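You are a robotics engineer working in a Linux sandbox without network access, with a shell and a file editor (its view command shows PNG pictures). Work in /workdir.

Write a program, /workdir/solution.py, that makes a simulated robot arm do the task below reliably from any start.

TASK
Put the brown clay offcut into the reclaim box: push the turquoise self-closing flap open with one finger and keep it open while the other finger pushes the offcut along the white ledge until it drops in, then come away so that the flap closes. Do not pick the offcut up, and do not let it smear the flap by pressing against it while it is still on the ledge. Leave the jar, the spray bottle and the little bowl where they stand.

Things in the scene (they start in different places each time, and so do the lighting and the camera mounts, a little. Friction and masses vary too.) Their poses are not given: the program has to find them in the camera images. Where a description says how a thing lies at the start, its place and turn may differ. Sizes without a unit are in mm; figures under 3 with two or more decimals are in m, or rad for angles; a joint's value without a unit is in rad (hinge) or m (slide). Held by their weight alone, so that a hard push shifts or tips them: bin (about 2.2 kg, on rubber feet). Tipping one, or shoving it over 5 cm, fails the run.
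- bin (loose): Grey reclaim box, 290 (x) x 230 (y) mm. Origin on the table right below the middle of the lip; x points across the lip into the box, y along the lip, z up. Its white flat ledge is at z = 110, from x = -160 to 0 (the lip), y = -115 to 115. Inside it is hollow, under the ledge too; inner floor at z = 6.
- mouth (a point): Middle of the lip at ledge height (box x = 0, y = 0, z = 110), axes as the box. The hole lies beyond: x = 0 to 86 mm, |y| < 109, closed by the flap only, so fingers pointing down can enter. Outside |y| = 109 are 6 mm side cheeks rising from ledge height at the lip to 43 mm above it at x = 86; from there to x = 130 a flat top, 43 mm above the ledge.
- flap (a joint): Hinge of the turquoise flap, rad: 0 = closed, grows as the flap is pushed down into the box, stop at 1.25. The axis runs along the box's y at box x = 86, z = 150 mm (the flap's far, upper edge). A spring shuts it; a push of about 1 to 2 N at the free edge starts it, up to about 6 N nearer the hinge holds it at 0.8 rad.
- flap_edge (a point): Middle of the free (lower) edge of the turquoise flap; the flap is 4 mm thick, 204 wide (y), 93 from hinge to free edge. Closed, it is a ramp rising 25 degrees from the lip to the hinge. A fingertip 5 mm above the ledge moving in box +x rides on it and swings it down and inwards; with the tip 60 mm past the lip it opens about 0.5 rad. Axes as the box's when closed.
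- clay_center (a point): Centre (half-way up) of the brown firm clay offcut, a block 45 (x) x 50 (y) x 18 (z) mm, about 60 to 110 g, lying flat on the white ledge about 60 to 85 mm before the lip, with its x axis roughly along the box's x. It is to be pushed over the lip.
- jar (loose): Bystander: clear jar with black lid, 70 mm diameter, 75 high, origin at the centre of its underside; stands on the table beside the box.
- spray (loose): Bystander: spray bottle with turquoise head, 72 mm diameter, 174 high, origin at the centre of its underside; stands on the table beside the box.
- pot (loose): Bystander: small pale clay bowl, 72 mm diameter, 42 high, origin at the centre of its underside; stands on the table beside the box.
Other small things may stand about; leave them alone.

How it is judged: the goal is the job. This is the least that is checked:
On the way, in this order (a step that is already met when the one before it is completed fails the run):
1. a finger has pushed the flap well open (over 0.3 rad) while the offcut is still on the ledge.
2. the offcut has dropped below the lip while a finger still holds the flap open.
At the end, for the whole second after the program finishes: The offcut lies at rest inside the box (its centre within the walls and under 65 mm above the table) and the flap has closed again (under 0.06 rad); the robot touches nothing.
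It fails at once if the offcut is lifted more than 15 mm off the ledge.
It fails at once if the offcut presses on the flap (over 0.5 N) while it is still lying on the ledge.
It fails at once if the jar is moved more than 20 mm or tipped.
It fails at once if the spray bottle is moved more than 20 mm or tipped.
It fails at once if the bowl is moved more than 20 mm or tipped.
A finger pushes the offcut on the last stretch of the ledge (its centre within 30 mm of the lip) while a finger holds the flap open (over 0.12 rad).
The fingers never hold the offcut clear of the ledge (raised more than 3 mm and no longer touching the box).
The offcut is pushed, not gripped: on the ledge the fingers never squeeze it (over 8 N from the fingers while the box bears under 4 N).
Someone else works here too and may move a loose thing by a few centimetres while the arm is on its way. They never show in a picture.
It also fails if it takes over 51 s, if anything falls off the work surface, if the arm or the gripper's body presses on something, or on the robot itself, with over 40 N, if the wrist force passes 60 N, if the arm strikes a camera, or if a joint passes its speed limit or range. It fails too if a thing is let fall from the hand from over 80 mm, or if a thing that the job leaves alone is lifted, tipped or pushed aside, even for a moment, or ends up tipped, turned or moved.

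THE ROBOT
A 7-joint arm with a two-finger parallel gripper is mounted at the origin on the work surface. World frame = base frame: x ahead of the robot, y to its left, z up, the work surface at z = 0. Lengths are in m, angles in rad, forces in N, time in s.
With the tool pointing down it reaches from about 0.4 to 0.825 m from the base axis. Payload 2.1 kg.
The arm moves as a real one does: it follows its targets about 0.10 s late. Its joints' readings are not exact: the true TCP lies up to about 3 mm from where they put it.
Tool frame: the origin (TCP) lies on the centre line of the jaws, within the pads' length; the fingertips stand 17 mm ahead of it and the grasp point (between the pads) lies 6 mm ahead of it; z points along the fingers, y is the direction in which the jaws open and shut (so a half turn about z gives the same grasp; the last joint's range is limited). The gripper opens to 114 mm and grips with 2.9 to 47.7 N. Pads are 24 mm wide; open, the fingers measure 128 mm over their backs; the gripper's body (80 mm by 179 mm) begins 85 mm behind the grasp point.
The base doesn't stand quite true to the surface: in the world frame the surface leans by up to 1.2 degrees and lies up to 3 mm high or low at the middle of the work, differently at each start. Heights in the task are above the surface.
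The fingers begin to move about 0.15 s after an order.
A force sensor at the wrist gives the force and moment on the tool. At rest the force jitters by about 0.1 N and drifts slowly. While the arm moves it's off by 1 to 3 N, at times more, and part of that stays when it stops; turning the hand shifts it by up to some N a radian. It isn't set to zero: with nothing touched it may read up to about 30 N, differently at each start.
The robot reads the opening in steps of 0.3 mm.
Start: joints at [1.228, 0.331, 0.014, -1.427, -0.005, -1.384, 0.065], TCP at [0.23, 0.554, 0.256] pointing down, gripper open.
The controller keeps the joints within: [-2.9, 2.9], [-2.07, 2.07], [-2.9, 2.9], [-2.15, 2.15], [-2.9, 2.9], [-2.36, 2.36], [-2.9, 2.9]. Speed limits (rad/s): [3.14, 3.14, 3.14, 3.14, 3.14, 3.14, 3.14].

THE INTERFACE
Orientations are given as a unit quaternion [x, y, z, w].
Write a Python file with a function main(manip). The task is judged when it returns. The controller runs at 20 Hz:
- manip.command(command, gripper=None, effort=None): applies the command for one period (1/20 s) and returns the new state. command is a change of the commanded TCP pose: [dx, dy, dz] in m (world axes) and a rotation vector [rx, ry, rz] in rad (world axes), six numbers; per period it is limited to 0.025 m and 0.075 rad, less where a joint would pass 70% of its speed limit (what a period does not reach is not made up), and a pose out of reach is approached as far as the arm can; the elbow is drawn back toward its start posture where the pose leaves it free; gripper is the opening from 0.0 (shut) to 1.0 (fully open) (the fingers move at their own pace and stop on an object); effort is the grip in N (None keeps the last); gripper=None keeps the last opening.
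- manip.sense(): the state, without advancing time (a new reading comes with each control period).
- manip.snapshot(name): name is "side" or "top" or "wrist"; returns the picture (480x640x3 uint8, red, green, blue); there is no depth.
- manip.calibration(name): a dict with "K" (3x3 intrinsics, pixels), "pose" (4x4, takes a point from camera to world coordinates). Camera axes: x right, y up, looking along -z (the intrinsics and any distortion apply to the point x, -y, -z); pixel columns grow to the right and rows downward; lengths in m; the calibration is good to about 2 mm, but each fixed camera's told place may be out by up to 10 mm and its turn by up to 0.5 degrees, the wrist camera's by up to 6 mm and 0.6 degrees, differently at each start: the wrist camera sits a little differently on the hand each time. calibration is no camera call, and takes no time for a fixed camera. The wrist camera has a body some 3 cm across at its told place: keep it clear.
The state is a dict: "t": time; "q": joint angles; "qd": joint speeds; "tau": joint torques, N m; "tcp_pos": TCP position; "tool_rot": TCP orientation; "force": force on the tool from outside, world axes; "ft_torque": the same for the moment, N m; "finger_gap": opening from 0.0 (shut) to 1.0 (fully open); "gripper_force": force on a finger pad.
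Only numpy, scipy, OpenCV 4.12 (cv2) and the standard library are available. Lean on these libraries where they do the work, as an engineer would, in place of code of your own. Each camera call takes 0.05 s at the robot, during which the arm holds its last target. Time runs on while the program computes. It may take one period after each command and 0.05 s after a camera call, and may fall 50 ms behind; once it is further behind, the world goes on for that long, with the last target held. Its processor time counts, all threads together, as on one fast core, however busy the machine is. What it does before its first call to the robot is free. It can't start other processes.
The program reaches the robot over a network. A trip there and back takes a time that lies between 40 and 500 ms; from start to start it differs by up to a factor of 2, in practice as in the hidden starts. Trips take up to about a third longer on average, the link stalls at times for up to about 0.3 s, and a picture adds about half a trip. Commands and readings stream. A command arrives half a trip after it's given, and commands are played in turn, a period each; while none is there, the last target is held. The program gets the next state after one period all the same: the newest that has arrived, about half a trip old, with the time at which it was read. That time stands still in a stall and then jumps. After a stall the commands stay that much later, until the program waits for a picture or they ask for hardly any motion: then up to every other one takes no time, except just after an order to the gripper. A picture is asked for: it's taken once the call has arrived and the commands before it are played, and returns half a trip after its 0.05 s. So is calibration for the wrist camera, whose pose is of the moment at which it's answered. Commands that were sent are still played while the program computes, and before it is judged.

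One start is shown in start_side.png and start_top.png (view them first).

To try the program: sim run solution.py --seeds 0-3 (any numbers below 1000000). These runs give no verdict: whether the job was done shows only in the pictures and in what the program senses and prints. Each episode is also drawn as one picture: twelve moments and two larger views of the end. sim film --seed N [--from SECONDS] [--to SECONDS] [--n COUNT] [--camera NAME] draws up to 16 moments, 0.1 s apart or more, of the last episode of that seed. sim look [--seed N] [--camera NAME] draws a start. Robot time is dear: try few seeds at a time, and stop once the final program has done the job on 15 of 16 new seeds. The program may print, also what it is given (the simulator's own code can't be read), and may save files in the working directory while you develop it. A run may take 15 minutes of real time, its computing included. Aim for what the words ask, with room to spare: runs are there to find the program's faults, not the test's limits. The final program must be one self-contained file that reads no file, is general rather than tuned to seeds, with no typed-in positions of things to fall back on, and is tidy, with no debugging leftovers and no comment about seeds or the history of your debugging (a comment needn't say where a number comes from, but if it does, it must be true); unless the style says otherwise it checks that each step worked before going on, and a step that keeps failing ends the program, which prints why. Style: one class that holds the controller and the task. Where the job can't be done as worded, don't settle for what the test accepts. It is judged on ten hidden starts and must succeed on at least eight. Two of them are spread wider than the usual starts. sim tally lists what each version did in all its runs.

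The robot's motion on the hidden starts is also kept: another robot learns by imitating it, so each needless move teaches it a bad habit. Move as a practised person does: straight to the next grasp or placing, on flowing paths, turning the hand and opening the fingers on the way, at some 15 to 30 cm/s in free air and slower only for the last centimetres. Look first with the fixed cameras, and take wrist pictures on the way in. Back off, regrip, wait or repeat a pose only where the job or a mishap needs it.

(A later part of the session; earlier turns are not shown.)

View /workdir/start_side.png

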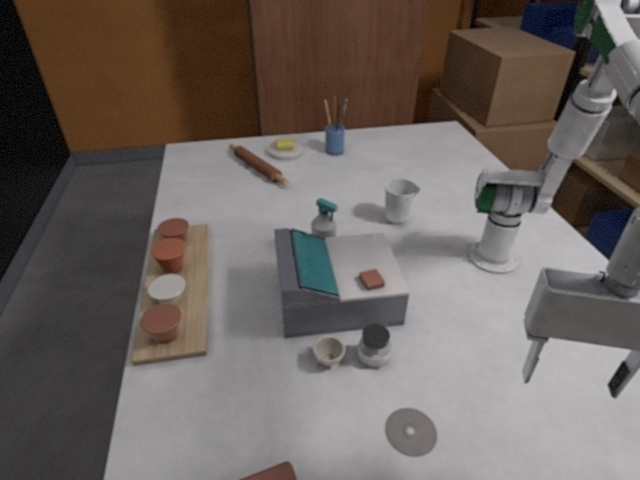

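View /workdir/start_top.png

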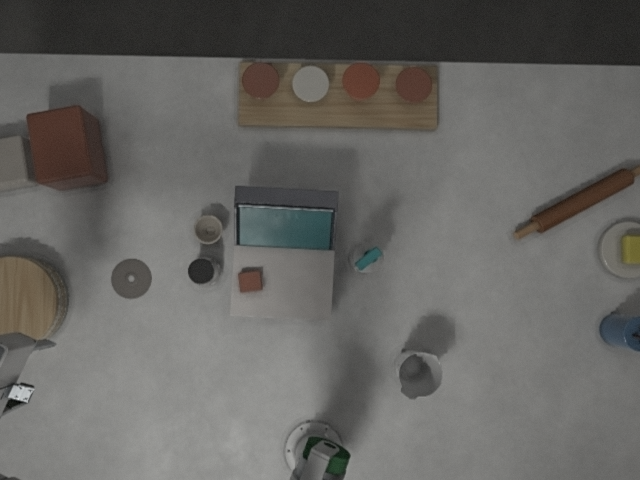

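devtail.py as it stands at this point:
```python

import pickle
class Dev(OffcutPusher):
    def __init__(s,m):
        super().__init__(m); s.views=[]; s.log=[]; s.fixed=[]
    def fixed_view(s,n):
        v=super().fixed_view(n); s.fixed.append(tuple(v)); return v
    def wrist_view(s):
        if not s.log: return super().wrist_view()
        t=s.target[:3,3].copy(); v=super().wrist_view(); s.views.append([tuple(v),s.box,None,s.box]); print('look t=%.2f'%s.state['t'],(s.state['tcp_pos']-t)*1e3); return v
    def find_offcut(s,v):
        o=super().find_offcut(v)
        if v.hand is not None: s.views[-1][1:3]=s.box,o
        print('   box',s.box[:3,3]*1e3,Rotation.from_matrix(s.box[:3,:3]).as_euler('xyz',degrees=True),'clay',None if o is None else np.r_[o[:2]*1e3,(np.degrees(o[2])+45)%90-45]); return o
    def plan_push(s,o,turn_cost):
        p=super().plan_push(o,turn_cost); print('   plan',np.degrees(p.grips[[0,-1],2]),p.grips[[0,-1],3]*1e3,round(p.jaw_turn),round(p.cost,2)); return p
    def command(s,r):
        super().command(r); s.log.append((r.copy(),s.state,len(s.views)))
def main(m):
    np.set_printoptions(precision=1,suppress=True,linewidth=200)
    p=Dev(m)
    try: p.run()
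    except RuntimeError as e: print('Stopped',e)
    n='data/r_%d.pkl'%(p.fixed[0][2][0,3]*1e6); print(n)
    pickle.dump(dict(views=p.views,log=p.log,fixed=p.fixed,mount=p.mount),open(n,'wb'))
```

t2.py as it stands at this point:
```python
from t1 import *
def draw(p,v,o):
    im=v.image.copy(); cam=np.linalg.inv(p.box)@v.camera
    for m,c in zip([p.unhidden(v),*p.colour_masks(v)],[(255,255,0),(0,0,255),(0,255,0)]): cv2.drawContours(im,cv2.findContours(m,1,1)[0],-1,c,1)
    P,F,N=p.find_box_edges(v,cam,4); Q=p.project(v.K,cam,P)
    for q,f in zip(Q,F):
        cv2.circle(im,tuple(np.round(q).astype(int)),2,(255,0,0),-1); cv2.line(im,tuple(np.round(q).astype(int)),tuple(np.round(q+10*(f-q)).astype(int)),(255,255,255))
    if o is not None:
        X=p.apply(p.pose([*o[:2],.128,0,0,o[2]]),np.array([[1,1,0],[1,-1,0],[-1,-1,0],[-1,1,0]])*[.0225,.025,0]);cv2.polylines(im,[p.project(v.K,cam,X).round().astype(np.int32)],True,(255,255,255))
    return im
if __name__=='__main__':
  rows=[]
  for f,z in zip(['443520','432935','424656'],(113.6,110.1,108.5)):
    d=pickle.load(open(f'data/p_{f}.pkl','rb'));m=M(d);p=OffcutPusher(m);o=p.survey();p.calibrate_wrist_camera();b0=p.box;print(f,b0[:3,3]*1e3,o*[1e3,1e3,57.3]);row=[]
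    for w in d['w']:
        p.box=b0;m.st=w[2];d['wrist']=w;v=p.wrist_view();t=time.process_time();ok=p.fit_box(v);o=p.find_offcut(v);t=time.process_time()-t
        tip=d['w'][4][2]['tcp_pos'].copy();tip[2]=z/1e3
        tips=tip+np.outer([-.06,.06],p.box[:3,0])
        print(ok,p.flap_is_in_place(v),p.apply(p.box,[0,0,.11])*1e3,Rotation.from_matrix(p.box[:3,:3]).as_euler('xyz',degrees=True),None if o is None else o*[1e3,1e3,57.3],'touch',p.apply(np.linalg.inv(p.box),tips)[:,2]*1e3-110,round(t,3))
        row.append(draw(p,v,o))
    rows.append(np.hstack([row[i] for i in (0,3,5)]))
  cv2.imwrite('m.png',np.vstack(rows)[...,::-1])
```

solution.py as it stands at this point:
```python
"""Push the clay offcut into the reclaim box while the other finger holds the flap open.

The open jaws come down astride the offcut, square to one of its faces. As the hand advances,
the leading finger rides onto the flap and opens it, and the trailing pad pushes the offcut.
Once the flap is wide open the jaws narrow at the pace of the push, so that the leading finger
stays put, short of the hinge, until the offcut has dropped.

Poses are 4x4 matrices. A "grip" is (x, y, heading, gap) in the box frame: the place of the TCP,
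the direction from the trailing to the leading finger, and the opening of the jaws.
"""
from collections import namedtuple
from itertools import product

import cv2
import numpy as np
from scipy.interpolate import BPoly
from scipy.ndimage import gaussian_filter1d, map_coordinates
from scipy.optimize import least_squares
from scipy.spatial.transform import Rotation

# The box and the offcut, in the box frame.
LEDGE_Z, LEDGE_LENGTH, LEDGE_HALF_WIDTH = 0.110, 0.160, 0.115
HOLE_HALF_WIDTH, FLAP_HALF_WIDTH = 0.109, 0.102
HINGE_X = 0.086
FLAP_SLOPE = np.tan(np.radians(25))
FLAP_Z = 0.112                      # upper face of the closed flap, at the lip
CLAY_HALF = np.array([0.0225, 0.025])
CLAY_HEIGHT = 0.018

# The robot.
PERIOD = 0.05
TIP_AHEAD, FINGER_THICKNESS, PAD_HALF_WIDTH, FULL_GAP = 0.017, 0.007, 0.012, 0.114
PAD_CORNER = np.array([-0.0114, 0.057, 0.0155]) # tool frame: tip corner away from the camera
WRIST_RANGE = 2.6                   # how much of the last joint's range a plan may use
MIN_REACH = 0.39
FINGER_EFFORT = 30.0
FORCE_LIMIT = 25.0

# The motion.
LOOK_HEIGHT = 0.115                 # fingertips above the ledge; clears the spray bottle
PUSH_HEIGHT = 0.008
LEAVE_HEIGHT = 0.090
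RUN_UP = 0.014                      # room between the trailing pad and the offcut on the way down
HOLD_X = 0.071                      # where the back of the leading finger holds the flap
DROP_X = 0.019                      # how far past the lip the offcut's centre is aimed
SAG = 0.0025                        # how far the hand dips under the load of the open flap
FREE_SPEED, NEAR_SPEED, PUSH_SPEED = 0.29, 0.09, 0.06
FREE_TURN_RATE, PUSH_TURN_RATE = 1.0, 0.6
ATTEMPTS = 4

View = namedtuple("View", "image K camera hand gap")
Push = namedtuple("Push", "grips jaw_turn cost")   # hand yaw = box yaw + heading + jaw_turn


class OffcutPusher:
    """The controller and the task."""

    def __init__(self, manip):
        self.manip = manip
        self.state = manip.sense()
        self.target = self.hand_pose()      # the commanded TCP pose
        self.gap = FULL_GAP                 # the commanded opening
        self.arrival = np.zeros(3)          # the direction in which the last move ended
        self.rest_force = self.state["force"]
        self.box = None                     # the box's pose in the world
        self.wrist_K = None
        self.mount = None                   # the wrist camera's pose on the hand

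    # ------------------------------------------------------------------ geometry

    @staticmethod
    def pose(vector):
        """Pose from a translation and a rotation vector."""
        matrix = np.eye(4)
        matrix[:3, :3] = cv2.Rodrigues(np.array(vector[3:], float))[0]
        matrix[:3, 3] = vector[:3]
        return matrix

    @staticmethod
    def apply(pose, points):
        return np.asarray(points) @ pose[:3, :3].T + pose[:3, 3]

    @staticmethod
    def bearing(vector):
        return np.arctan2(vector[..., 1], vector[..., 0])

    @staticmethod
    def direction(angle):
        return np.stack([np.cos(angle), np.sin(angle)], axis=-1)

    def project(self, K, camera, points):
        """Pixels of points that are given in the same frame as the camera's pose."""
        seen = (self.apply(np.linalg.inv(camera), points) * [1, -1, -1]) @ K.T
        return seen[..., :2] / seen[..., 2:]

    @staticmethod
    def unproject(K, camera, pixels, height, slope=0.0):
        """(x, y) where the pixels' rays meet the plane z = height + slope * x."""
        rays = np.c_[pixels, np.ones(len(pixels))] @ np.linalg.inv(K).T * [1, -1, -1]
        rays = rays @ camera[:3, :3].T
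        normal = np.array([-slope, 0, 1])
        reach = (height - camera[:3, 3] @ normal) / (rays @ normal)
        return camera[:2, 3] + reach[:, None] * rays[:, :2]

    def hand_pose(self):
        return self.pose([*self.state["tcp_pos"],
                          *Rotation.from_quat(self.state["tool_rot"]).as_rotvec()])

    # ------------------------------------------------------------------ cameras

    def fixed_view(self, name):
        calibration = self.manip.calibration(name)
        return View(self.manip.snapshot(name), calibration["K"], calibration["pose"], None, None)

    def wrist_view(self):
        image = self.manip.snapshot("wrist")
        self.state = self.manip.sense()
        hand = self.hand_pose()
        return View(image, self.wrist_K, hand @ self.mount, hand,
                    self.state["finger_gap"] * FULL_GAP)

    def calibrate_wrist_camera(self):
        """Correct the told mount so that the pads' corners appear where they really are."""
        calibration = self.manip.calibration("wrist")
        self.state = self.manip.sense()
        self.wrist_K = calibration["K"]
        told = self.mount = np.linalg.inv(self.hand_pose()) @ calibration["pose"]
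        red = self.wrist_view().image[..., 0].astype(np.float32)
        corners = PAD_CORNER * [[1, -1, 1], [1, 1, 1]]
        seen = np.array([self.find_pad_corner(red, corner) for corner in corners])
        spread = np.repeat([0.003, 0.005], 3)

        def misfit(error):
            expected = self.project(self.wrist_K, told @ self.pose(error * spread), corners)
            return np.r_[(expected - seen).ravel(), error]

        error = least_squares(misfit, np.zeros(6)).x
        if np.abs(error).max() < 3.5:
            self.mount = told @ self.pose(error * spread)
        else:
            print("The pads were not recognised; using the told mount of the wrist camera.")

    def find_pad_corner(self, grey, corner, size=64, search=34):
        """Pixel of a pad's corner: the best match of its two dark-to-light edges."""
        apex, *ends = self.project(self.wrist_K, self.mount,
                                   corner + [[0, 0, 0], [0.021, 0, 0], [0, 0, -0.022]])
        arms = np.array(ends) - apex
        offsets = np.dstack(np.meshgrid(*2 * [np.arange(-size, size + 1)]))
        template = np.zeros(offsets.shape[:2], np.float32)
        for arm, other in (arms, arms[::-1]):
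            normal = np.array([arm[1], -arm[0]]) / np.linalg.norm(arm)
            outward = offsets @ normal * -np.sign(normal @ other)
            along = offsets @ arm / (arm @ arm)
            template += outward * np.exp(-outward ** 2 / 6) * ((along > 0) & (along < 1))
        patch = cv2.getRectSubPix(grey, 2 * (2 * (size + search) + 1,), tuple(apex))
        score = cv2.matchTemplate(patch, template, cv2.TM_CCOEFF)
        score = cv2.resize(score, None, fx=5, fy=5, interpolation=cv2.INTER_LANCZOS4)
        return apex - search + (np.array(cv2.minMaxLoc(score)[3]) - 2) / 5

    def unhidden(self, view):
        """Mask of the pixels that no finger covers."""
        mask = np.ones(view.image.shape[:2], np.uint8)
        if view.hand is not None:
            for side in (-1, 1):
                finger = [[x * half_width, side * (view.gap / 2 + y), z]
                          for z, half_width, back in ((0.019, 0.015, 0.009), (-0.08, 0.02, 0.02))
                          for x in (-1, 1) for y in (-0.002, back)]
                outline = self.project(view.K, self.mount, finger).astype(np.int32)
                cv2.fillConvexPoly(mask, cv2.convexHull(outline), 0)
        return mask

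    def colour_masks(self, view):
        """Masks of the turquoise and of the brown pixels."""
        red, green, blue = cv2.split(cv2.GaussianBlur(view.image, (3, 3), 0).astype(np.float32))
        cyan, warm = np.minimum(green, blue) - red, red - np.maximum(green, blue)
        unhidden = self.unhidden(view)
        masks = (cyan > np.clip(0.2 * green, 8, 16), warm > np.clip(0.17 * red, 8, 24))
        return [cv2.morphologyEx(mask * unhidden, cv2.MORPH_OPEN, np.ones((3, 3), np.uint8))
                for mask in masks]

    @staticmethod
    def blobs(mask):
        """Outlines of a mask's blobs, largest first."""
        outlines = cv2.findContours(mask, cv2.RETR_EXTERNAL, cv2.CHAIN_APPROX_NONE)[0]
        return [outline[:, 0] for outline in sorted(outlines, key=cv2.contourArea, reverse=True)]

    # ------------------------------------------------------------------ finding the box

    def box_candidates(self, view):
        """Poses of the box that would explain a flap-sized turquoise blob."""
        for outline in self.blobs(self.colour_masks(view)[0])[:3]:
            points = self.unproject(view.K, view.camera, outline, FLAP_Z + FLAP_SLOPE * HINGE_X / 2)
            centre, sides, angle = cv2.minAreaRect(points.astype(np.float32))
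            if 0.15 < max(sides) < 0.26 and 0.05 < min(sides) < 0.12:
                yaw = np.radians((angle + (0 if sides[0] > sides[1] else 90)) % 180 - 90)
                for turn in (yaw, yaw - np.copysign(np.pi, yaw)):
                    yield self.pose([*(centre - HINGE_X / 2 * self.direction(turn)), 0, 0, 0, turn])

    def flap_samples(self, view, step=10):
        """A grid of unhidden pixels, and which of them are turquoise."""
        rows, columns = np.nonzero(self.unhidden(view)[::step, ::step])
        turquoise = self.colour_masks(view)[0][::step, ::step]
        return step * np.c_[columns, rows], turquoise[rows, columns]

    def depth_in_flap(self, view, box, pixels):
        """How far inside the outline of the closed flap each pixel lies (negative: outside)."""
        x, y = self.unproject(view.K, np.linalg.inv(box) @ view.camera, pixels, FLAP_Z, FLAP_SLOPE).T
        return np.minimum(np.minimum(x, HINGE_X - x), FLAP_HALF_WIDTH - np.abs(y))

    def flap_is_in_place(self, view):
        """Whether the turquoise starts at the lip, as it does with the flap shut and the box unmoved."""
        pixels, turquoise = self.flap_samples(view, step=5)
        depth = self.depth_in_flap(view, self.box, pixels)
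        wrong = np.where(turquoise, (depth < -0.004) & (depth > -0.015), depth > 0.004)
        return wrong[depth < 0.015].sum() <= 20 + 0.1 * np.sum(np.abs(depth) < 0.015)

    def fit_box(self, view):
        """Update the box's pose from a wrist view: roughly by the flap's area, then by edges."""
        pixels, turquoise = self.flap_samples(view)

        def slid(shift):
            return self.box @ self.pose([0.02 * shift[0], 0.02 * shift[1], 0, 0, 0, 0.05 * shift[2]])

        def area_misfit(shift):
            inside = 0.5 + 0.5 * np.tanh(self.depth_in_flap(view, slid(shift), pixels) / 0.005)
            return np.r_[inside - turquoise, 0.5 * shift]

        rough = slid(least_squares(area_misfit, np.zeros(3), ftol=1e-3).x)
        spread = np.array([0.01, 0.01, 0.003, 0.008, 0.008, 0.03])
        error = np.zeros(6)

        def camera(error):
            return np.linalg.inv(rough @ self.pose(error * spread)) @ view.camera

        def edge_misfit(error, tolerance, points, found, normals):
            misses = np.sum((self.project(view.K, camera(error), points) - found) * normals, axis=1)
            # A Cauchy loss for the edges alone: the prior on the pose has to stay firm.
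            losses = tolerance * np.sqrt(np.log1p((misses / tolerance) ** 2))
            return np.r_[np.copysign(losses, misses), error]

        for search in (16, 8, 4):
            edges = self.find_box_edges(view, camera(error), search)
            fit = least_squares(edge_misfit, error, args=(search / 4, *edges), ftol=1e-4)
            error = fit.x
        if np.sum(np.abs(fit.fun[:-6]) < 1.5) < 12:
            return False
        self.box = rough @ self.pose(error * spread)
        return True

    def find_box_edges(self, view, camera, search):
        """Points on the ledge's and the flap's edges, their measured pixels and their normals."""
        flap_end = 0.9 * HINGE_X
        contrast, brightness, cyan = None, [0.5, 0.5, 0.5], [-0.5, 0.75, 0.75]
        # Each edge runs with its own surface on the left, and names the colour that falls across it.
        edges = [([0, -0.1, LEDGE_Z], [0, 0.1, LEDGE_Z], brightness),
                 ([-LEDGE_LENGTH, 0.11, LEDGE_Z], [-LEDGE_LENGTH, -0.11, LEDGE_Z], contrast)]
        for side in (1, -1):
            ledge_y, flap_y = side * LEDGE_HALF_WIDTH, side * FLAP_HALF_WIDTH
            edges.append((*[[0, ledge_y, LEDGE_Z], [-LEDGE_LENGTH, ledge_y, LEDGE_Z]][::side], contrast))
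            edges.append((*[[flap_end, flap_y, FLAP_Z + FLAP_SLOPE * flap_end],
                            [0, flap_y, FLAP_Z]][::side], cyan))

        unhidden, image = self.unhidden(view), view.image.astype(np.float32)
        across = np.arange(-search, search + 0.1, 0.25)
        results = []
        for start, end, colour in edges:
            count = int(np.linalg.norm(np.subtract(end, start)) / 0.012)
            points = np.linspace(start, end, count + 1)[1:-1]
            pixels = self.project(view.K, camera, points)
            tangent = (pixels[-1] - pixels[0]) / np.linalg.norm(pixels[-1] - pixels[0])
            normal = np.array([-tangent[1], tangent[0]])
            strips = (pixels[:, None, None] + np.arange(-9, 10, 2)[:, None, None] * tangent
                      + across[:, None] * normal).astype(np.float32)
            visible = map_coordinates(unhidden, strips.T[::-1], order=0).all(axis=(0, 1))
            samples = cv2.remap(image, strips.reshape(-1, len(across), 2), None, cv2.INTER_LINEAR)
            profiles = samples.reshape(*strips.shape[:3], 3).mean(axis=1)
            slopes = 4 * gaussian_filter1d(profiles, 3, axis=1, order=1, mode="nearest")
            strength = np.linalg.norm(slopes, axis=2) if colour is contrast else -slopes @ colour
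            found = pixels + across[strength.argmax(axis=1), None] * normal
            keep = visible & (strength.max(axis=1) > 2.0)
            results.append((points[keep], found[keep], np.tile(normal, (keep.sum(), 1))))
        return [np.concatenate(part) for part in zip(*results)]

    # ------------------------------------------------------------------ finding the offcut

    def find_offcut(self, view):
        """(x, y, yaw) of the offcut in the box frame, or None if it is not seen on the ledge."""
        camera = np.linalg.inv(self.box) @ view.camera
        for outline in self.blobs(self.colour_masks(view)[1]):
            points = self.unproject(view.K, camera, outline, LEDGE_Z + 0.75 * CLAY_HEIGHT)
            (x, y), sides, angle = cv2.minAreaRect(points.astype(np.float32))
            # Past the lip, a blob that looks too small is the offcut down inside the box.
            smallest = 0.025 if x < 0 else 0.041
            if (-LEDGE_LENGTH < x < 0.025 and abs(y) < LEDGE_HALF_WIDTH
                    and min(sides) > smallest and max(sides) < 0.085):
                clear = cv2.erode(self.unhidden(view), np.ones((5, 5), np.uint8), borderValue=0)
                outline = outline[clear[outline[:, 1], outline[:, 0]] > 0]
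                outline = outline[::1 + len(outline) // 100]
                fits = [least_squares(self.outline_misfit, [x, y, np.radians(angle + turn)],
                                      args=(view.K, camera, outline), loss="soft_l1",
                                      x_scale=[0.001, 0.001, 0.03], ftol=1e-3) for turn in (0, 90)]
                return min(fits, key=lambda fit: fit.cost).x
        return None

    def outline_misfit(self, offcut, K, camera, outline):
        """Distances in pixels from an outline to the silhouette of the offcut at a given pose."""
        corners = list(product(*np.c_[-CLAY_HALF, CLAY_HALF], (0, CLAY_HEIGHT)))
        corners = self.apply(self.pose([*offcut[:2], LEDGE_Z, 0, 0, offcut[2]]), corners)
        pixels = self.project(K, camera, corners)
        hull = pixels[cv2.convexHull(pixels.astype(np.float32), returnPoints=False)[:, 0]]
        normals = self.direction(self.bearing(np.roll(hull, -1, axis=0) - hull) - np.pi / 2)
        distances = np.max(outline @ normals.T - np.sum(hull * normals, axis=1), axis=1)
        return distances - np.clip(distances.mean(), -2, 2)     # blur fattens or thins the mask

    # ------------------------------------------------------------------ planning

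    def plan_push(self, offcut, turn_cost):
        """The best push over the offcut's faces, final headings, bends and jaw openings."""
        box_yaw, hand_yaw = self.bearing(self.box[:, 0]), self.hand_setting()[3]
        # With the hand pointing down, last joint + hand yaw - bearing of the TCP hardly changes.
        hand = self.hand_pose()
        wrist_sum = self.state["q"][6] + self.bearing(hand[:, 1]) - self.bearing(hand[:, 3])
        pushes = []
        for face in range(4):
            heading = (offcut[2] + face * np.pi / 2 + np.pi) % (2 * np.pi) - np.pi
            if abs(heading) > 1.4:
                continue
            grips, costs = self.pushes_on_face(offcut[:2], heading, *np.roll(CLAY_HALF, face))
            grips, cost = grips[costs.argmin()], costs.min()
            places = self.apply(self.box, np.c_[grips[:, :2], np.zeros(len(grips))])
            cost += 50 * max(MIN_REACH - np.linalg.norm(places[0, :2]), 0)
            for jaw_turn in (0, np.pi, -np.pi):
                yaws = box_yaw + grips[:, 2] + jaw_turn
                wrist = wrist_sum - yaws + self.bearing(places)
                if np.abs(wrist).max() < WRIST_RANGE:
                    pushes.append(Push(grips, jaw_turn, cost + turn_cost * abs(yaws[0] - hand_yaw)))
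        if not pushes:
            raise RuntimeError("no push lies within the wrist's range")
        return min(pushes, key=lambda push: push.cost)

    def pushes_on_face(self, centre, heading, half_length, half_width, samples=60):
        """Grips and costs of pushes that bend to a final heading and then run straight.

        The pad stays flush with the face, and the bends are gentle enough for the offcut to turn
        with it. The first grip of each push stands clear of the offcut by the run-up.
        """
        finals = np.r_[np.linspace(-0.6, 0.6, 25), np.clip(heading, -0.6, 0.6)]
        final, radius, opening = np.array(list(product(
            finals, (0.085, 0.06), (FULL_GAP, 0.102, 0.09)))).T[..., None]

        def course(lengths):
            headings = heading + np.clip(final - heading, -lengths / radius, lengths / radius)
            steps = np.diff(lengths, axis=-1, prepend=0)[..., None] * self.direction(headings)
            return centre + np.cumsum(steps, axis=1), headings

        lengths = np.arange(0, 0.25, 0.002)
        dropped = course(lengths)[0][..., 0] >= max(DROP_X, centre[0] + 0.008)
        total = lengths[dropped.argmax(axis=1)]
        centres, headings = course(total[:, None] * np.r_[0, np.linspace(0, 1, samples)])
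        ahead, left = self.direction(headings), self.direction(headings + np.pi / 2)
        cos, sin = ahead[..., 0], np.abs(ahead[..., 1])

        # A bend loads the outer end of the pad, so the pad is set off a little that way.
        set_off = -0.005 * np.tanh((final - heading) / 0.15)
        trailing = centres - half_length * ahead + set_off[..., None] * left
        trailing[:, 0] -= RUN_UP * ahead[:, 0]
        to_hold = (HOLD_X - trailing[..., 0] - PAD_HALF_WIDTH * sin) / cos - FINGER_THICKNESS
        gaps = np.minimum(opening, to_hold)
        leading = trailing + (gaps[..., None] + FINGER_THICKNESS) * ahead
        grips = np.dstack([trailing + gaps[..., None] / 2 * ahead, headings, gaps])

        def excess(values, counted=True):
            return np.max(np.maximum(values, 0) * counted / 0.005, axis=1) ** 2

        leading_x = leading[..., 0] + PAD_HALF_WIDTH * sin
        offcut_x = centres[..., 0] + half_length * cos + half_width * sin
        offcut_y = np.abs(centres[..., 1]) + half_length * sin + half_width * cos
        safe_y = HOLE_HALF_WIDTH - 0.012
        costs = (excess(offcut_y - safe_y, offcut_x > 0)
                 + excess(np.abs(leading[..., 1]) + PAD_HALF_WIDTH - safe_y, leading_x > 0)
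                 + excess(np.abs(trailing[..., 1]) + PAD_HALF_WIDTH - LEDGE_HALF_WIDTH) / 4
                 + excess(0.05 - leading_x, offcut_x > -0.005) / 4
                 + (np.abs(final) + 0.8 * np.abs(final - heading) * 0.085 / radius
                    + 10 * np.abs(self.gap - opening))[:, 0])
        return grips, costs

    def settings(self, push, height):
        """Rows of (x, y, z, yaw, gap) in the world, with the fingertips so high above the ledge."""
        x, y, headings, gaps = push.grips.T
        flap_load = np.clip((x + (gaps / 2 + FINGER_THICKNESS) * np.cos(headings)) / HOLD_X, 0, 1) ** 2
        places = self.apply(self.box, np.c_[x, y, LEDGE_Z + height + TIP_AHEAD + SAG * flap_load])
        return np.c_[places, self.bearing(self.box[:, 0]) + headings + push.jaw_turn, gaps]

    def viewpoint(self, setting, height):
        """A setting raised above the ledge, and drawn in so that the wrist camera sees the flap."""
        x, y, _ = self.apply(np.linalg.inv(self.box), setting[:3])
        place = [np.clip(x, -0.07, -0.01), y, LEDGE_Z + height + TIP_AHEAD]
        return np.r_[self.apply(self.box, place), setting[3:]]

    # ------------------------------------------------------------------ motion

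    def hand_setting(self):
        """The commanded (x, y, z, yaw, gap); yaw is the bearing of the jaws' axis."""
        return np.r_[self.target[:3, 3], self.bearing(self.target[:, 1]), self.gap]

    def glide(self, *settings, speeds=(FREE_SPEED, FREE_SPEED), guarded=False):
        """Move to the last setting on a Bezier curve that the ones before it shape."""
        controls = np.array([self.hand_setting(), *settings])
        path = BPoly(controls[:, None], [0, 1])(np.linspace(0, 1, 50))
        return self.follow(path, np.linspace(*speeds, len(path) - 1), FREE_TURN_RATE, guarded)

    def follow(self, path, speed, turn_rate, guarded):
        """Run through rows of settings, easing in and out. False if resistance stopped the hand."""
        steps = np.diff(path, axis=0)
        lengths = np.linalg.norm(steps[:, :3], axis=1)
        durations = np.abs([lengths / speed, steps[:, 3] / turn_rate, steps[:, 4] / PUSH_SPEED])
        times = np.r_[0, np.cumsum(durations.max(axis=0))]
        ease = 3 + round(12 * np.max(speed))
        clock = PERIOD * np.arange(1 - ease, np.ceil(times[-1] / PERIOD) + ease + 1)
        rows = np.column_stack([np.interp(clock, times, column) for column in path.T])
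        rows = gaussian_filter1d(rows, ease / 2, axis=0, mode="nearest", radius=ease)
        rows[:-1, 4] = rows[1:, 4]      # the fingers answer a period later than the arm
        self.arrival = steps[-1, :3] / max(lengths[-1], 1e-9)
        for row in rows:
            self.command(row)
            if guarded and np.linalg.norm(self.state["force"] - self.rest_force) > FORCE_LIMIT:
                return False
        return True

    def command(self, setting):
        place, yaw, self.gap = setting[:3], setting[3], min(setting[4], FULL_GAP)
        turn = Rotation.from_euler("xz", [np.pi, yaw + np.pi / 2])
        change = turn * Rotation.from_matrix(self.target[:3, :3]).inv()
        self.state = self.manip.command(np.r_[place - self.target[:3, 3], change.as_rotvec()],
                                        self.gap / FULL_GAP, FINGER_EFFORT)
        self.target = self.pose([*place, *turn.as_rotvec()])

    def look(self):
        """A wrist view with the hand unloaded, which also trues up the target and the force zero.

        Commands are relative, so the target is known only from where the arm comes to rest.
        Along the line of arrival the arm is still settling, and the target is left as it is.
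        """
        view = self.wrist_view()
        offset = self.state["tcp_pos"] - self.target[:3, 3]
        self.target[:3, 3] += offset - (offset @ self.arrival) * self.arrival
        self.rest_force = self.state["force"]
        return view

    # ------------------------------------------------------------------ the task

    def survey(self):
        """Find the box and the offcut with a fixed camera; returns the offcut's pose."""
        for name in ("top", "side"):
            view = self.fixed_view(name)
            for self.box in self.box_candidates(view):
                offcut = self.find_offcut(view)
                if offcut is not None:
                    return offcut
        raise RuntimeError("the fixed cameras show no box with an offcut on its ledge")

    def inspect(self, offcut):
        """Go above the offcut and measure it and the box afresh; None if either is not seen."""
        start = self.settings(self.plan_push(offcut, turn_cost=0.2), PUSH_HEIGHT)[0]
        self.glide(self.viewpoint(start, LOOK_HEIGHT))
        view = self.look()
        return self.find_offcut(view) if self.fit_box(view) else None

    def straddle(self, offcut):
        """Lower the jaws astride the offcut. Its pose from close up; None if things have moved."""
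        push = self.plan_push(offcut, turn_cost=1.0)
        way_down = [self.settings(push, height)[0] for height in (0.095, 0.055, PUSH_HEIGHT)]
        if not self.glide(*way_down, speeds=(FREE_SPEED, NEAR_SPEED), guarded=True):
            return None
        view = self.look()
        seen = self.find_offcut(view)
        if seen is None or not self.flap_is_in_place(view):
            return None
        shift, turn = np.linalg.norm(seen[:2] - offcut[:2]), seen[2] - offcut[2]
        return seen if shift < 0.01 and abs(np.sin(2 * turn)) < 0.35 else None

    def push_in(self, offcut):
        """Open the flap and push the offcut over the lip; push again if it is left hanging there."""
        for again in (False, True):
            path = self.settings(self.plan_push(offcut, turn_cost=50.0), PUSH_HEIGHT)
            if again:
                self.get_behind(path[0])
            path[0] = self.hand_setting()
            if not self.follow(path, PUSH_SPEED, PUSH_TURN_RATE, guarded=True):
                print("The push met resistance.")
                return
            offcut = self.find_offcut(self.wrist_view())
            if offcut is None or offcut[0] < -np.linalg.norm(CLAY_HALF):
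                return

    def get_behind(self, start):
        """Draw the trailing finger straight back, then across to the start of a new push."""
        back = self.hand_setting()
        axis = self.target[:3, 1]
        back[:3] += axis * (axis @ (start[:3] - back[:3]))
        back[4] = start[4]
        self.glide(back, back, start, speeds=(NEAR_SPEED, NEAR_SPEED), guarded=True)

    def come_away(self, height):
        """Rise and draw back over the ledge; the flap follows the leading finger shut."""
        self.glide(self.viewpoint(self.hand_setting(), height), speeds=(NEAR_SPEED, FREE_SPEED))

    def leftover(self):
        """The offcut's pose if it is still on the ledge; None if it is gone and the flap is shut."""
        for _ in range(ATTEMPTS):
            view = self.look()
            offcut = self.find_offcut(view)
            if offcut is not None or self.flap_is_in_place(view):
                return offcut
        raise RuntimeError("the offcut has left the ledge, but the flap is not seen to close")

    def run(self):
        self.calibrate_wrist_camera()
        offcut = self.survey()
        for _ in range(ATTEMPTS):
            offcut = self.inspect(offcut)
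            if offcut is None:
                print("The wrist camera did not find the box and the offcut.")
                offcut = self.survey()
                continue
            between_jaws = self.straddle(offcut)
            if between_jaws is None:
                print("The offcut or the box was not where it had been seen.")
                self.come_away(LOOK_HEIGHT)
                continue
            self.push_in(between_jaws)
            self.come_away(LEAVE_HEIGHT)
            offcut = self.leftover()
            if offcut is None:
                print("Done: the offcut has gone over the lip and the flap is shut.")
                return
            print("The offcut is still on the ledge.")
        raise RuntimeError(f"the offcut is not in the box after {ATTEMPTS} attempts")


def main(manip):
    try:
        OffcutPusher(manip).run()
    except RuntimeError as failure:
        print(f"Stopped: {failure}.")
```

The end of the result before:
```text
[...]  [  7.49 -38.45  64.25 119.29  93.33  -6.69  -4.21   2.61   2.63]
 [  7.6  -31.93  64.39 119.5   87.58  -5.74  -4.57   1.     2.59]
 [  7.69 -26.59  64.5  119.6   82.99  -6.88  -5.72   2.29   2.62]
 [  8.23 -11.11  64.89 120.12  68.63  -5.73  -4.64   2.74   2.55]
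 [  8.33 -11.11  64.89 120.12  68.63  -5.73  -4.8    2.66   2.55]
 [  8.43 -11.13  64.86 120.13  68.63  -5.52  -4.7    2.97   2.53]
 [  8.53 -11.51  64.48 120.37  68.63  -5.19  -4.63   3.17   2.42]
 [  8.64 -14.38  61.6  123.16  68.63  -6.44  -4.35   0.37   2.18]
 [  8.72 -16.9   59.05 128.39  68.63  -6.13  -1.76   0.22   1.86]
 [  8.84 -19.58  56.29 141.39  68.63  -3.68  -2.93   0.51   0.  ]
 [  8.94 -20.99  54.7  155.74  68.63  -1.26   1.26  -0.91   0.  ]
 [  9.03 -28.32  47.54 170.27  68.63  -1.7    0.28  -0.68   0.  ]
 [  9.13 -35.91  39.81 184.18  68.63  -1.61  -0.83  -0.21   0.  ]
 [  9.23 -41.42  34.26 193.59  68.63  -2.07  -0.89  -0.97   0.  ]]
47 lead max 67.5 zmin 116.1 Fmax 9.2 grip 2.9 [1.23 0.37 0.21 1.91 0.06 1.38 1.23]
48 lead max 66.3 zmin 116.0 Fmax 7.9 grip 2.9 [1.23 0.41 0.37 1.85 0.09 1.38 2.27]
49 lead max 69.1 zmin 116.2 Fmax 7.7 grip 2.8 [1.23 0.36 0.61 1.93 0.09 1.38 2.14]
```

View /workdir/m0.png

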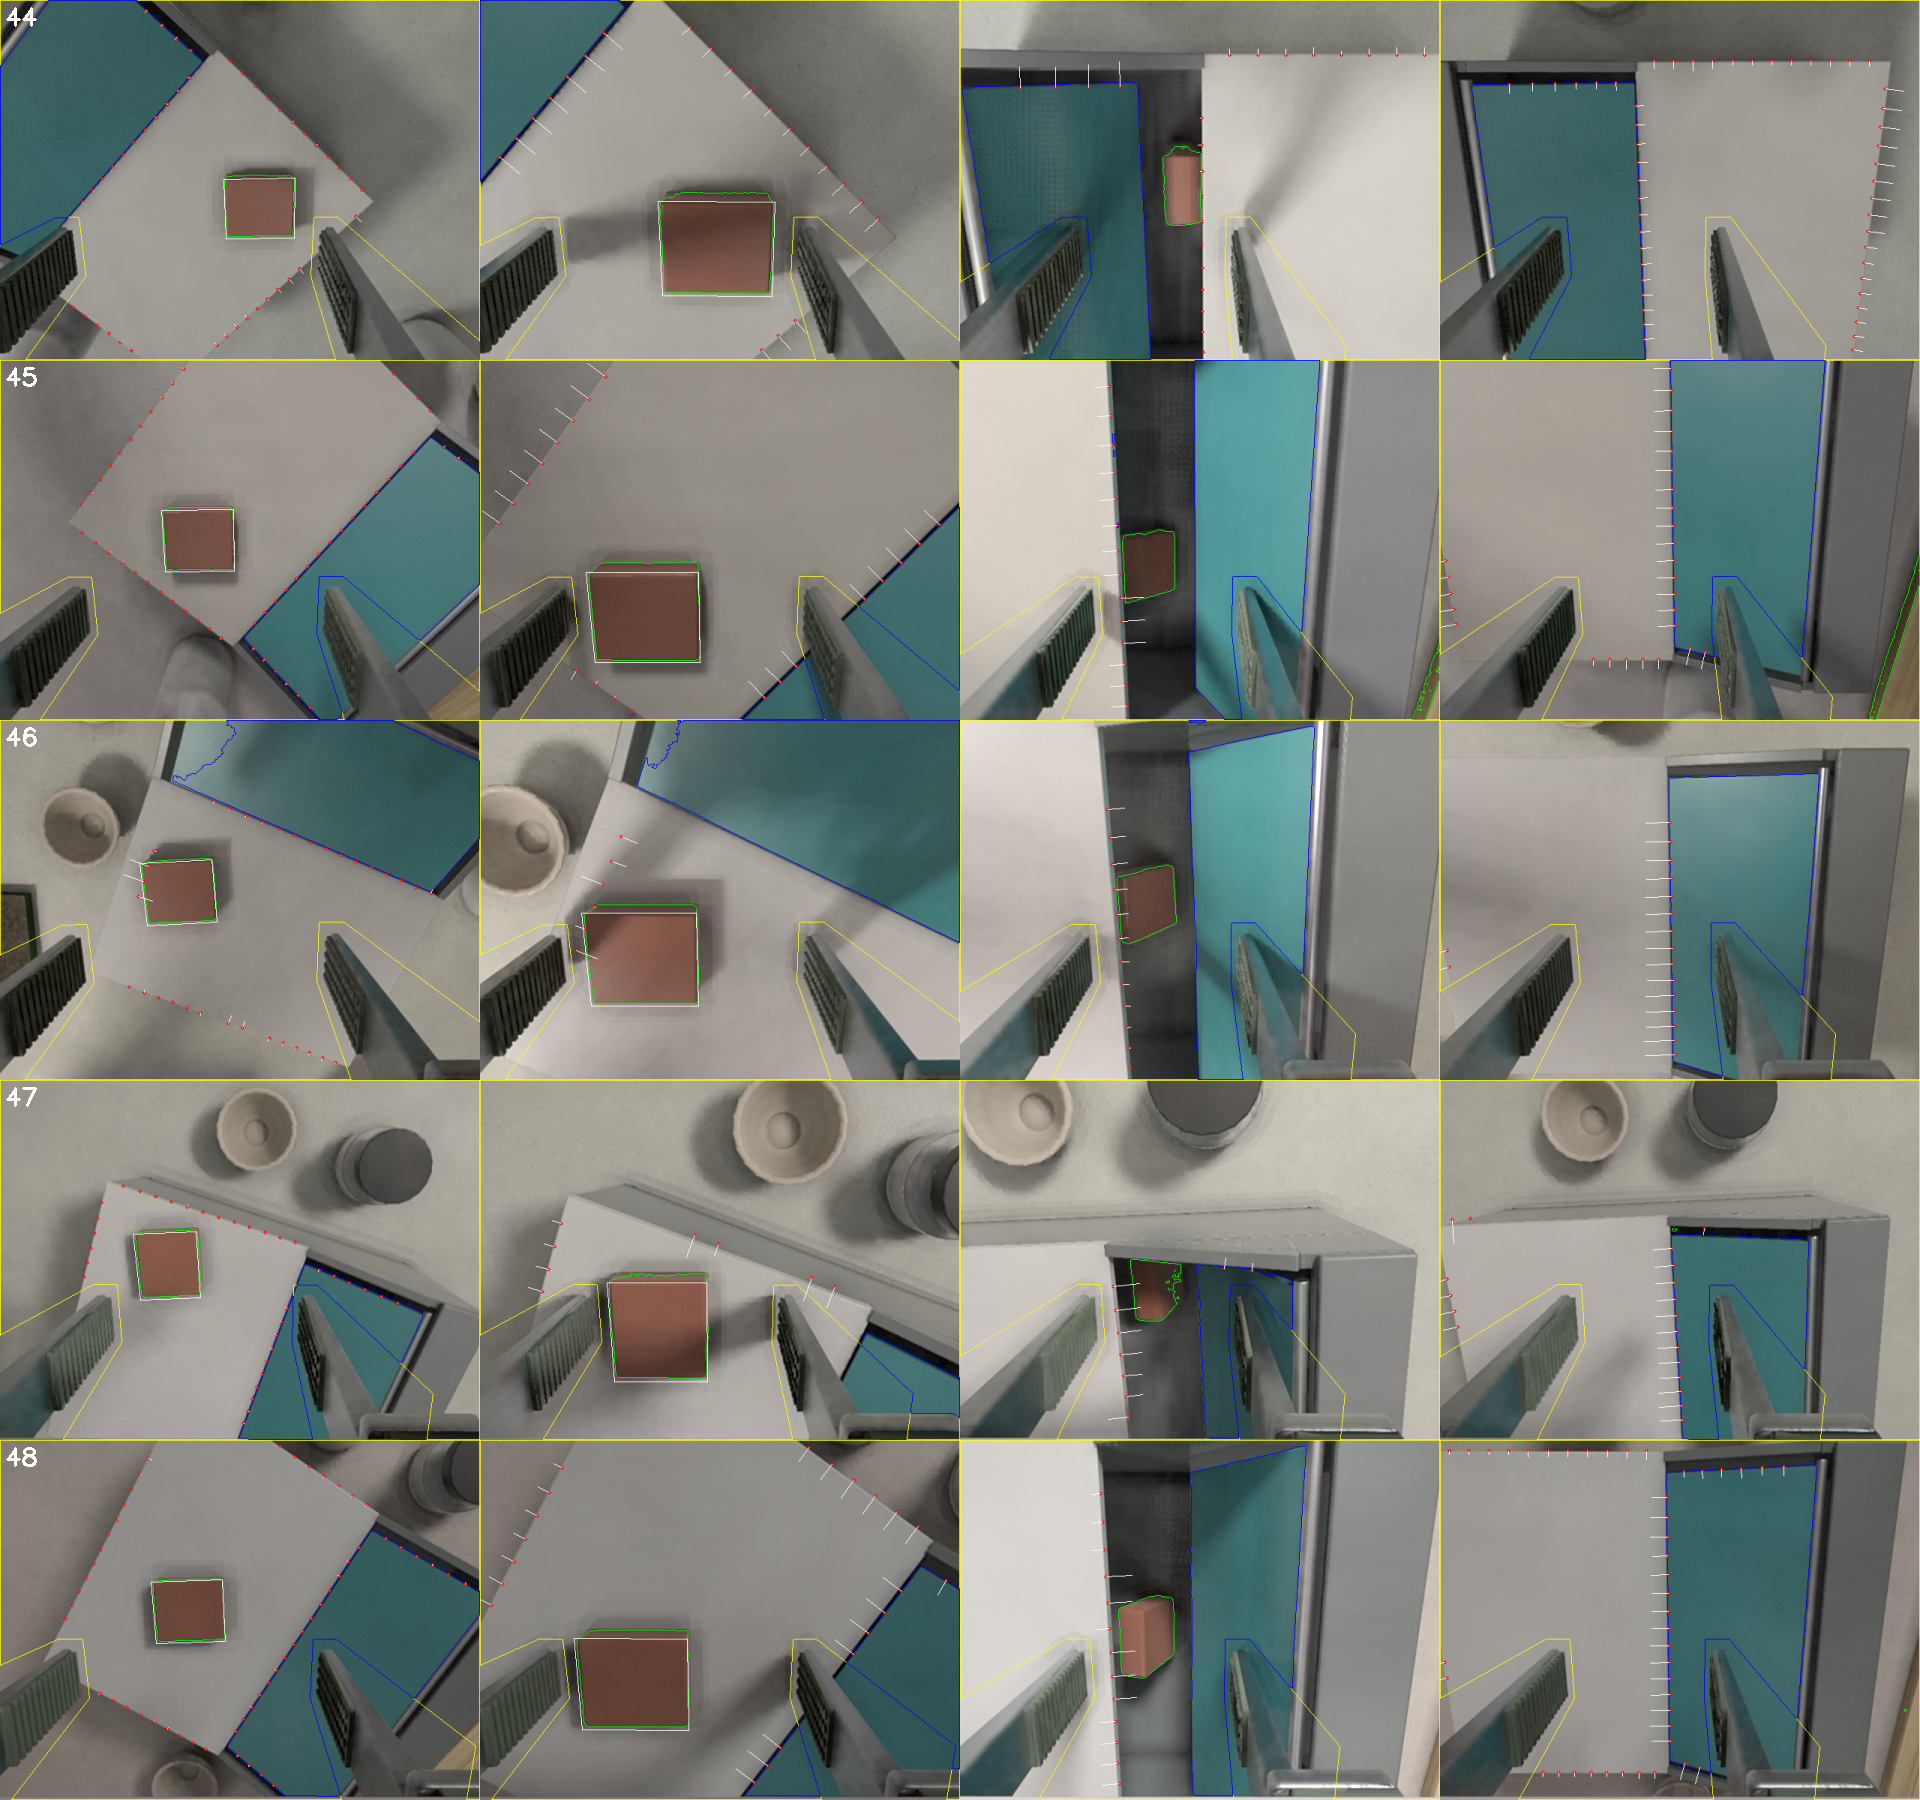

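```bash
cd /workdir; python3 - <<'E'
s=open('solution.py').read()
def rep(a,b,n=1):
    global s
    assert s.count(a)==n,(a,s.count(a))
    s=s.replace(a,b)
i=s.index("    def flap_samples(");j=s.index("    def find_box_edges(")
s=s[:i]+'''    def flap_samples(self, view, step):
        """A grid of unhidden pixels, which of them are turquoise, and which others are dark.

        Only the dark ones are surely not flap: glare can bleach it to the colour of the ledge.
        """
        rows, columns = step * np.array(np.nonzero(self.unhidden(view)[::step, ::step]))
        turquoise = self.colour_masks(view)[0][rows, columns] > 0
        green = view.image[rows, columns, 1]
        return np.c_[columns, rows], turquoise, ~turquoise & (green < 0.65 * np.median(green))

    def depth_in_flap(self, view, box, pixels):
        """How far inside the outline of the closed flap each pixel lies (negative: outside)."""
        camera = np.linalg.inv(box) @ view.camera
        x, y = self.unproject(view.K, camera, pixels, FLAP_Z, FLAP_SLOPE).T
        return np.minimum(np.minimum(x, HINGE_X - x), FLAP_HALF_WIDTH - np.abs(y))

    def flap_is_in_place(self, view):
        """Whether the flap fills its outline, as it does when shut and with the box unmoved."""
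        pixels, turquoise, dark = self.flap_samples(view, step=4)
        depth = self.depth_in_flap(view, self.box, pixels)
        wrong = (turquoise & (depth < -0.006)) | (dark & (depth > 0.006))
        rim = np.abs(depth) < 0.016
        return wrong[rim].sum() <= 30 + 0.06 * rim.sum()

    def locate_box(self, view):
        """Update the box's pose from a wrist view: roughly by the flap's area, then by edges."""
        pixels, turquoise, dark = self.flap_samples(view, step=10)
        weights = np.where(turquoise | dark, 1.0, 0.4)

        def slid(shift):
            return self.box @ self.pose([*0.02 * shift[:2], 0, 0, 0, 0.05 * shift[2]])

        def area_misfit(shift):
            inside = 0.5 + 0.5 * np.tanh(self.depth_in_flap(view, slid(shift), pixels) / 0.005)
            return np.r_[weights * (inside - turquoise), 0.2 * shift]

        rough = least_squares(area_misfit, np.zeros(3), ftol=1e-3).x
        fits = []
        for x, y in ((0, 0), (0, 1), (0, -1), (-1, 0), (0, 2), (0, -2), (-1, 1), (-1, -1)):
            guess = slid(rough + [0.6 * x, 0.6 * y, 0])
            fits.append(self.fit_edges(view, guess, [0.01, 0.01, 0.003, 0.006, 0.006, 0.03]))
            if fits[-1].support > 0.85:
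                break
        best = max(fits, key=lambda fit: fit.support)
        if best.support < 0.3:
            return False
        self.box = best.box
        return True

    def fit_edges(self, view, guess, spread, searches=(16, 8, 4)):
        """Refine a guess of the box's pose, whose likely errors are given by the spread."""
        def camera(error):
            return np.linalg.inv(guess @ self.pose(error * spread)) @ view.camera

        def misfit(error, tolerance, points, found, normals):
            misses = np.sum((self.project(view.K, camera(error), points) - found) * normals, axis=1)
            # A Cauchy loss for the edges alone: the prior on the pose has to stay firm.
            losses = tolerance * np.sqrt(np.log1p((misses / tolerance) ** 2))
            return np.r_[np.copysign(losses, misses), error]

        error = np.zeros(6)
        for search in searches:
            *edges, distinct = self.find_box_edges(view, camera(error), search)
            fit = least_squares(misfit, error, ftol=1e-4,
                                args=(search / 4, *(part[distinct] for part in edges)))
            error = fit.x
        support = np.sum(np.abs(fit.fun[:-6]) < 1.1) / max(len(distinct), 20)
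        return Fit(guess @ self.pose(error * spread), support)

'''+s[j:]
rep('''"""Points on the ledge's and the flap's edges, their measured pixels and their normals."""''','''"""Visible edge points of ledge and flap, their pixels, normals, and which are distinct."""''')
rep('''            keep = visible & (strength.max(axis=1) > 2.0)
            results.append((points[keep], found[keep], np.tile(normal, (keep.sum(), 1))))
''','''            parts = points, found, np.tile(normal, (len(points), 1)), strength.max(axis=1) > 1.5
            results.append([part[visible] for part in parts])
''')
rep('''Push = namedtuple''','''Fit = namedtuple("Fit", "box support")             # support: share of edge points that match
Push = namedtuple''')
rep("self.fit_box(view)","self.locate_box(view)")
rep('''        seen = self.find_offcut(view)
''','''        self.box = self.fit_edges(view, self.box, [0.002, 0.002, 0, 0, 0, 0.005], (12, 4)).box
        seen = self.find_offcut(view)
''')
# commanded setting with unwrapped yaw
rep('''        self.target = self.hand_pose()      # the commanded TCP pose
        self.gap = FULL_GAP                 # the commanded opening
''','''        self.orientation = Rotation.from_quat(self.state["tool_rot"])       # as commanded
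        self.target = np.r_[self.state["tcp_pos"], self.bearing(self.hand_pose()[:, 1]), FULL_GAP]
''')
i=s.index("    def hand_setting(");j=s.index("    def glide(");s=s[:i]+s[j:]
i=s.index("    def command(");j=s.index("    def look(")
s=s[:i]+'''    def command(self, setting):
        orientation = Rotation.from_euler("xz", [np.pi, setting[3] + np.pi / 2])
        turn = (orientation * self.orientation.inv()).as_rotvec()
        self.state = self.manip.command(np.r_[setting[:3] - self.target[:3], turn],
                                        min(setting[4] / FULL_GAP, 1.0), FINGER_EFFORT)
        self.target, self.orientation = setting.copy(), orientation

'''+s[j:]
rep('''        hand = self.hand_pose()
        wrist_sum = self.state["q"][6] + self.bearing(hand[:, 1]) - self.bearing(hand[:, 3])
''','''        wrist_sum = self.state["q"][6] + hand_yaw - self.bearing(self.target)
''')
rep('''                if np.abs(wrist).max() < WRIST_RANGE:
                    pushes.append(Push(grips, jaw_turn, cost + turn_cost * abs(yaws[0] - hand_yaw)))
        if not pushes:
            raise RuntimeError("no push lies within the wrist's range")
''','''                strain = 20 * max(np.abs(wrist).max() - WRIST_RANGE, 0)
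                turn = turn_cost * abs(yaws[0] - hand_yaw)
                pushes.append(Push(grips, jaw_turn, cost + strain + turn))
''')
rep("WRIST_RANGE = 2.6                   # how much of the last joint's range a plan may use","WRIST_RANGE = 2.55                  # the part of the last joint's range that plans prefer")
rep('''        back = self.hand_setting()
        axis = self.target[:3, 1]
        back[:3] += axis * (axis @ (start[:3] - back[:3]))
''','''        back, axis = self.target.copy(), self.direction(self.target[3])
        back[:2] += axis * (axis @ (start[:2] - back[:2]))
''')
s=s.replace("self.hand_setting()","self.target").replace("self.target[:3, 3]","self.target[:3]").replace("self.gap - opening","self.target[4] - opening")
rep('''and the opening of the jaws.
''','''and the opening of the jaws. A "setting" is
(x, y, z, yaw, gap) in the world, for a hand that points down; yaw is the bearing of the tool's y.
''')
rep('''"""Rows of (x, y, z, yaw, gap) in the world, with the fingertips so high above the ledge."""''','''"""The settings along a push, with the fingertips at a given height above the ledge."""''')
rep('''        flap_load = np.clip((x + (gaps / 2 + FINGER_THICKNESS) * np.cos(headings)) / HOLD_X, 0, 1) ** 2
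''','''        leading_x = x + (gaps / 2 + FINGER_THICKNESS) * np.cos(headings)
        flap_load = np.clip(leading_x / HOLD_X, 0, 1) ** 2
''')
open('solution.py','w').write(s)
E
sed -i 's/s.target\[:3,3\]/s.target[:3]/' devtail.py; sed -i 's/P,F,N=p.find_box_edges(v,cam,4);/P,F,N,D=p.find_box_edges(v,cam,4);P=P[D];F=F[D];/; s/fit_box/locate_box/' t2.py
cat > t3.py <<'E'
from t2 import *
import glob
rng=np.random.default_rng(0)
for f in sorted(glob.glob('data/r_*.pkl')):
    d=pickle.load(open(f,'rb'));p=OffcutPusher.__new__(OffcutPusher);p.mount=d['mount'];V=[View(*v[0]) for v in d['views']];b=d['views'][0][3]
    p.box=b;t=time.process_time();p.locate_box(V[0]);t=time.process_time()-t;b0=p.box;o=p.find_offcut(V[0]);E=[]
    sup=p.fit_edges(V[0],b0,[0]*6,(4,)).support
    p.box,s2=p.fit_edges(V[1],b0,[.002,.002,0,0,0,.005],(12,4));o2=p.find_offcut(V[1]);fl=[bool(p.flap_is_in_place(v)) for v in V]
    for k in range(16):
        a=rng.uniform(0,6.3);p.box=b@p.pose([.05*np.cos(a),.05*np.sin(a),0,0,0,rng.uniform(-.2,.2)]);ok=p.locate_box(V[0]);E.append(np.abs(p.box-b0)[:3,3]*1e3)
    print(f,b0[:3,3]*1e3,o[:2]*1e3,o2[:2]*1e3,'sup %.2f %.2f t %.3f'%(sup,s2,t),fl,np.max(E,0),(np.max(E,1)>3).sum())
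E
python3 t3.py
```

```bash
cd /workdir; sim film --seed 46 --from 5.6 --to 8.6 --n 16 --camera wrist | tee f.txt; cp $(grep -o '/workdir/pics/[^ ]*png' f.txt) f.png
```

View /workdir/f.png

```text
data/r_424656.pkl [539.1   13.77  -1.78] [-98.34  55.67] [-97.82  55.72] sup 1.00 0.96 t 0.036 [True, True, False, True] [0.05 0.05 0.11] 0
data/r_432935.pkl [551.23   7.96  -0.85] [-93.36  20.97] [-93.27  21.43] sup 1.00 0.92 t 0.030 [True, True, False, True] [0.02 0.03 0.06] 0
data/r_439364.pkl [504.11 -89.97  -0.36] [-121.65  -75.84] [-121.44  -75.8 ] sup 1.00 1.00 t 0.024 [True, True, False, True] [0.03 0.06 0.07] 0
data/r_440360.pkl [520.85 -45.73   0.41] [-66.84  68.69] [-66.48  68.72] sup 1.00 0.90 t 0.026 [True, True, False, True] [0.06 0.02 0.08] 0
data/r_441390.pkl [ 559.55 -116.87    1.18] [-97.89 -54.91] [-97.49 -55.55] sup 1.00 1.00 t 0.029 [True, True, False, True] [0.04 0.04 0.06] 0
data/r_442954.pkl [558.6  -23.87   3.09] [-77.99 -58.67] [-78.4  -58.76] sup 1.00 1.00 t 0.025 [True, True, False, True] [0.02 0.03 0.03] 0
data/r_443520.pkl [519.16  10.33   1.38] [-67.66 -69.23] [-67.88 -69.3 ] sup 1.00 1.00 t 0.031 [True, True, False, True] [0.02 0.02 0.03] 0
data/r_446759.pkl [557.84  -6.81  -0.68] [-82.25 -14.98] [-82.64 -13.95] sup 1.00 0.95 t 0.027 [True, True, False, True] [0.04 0.03 0.07] 0
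data/r_464665.pkl [495.79 118.3   -1.96] [-98.23  71.46] [-97.66  70.79] sup 1.00 0.95 t 0.027 [True, True, False, True] [0.04 0.04 0.09] 0
```

```text
picture: /workdir/pics/part_0_46.png
```

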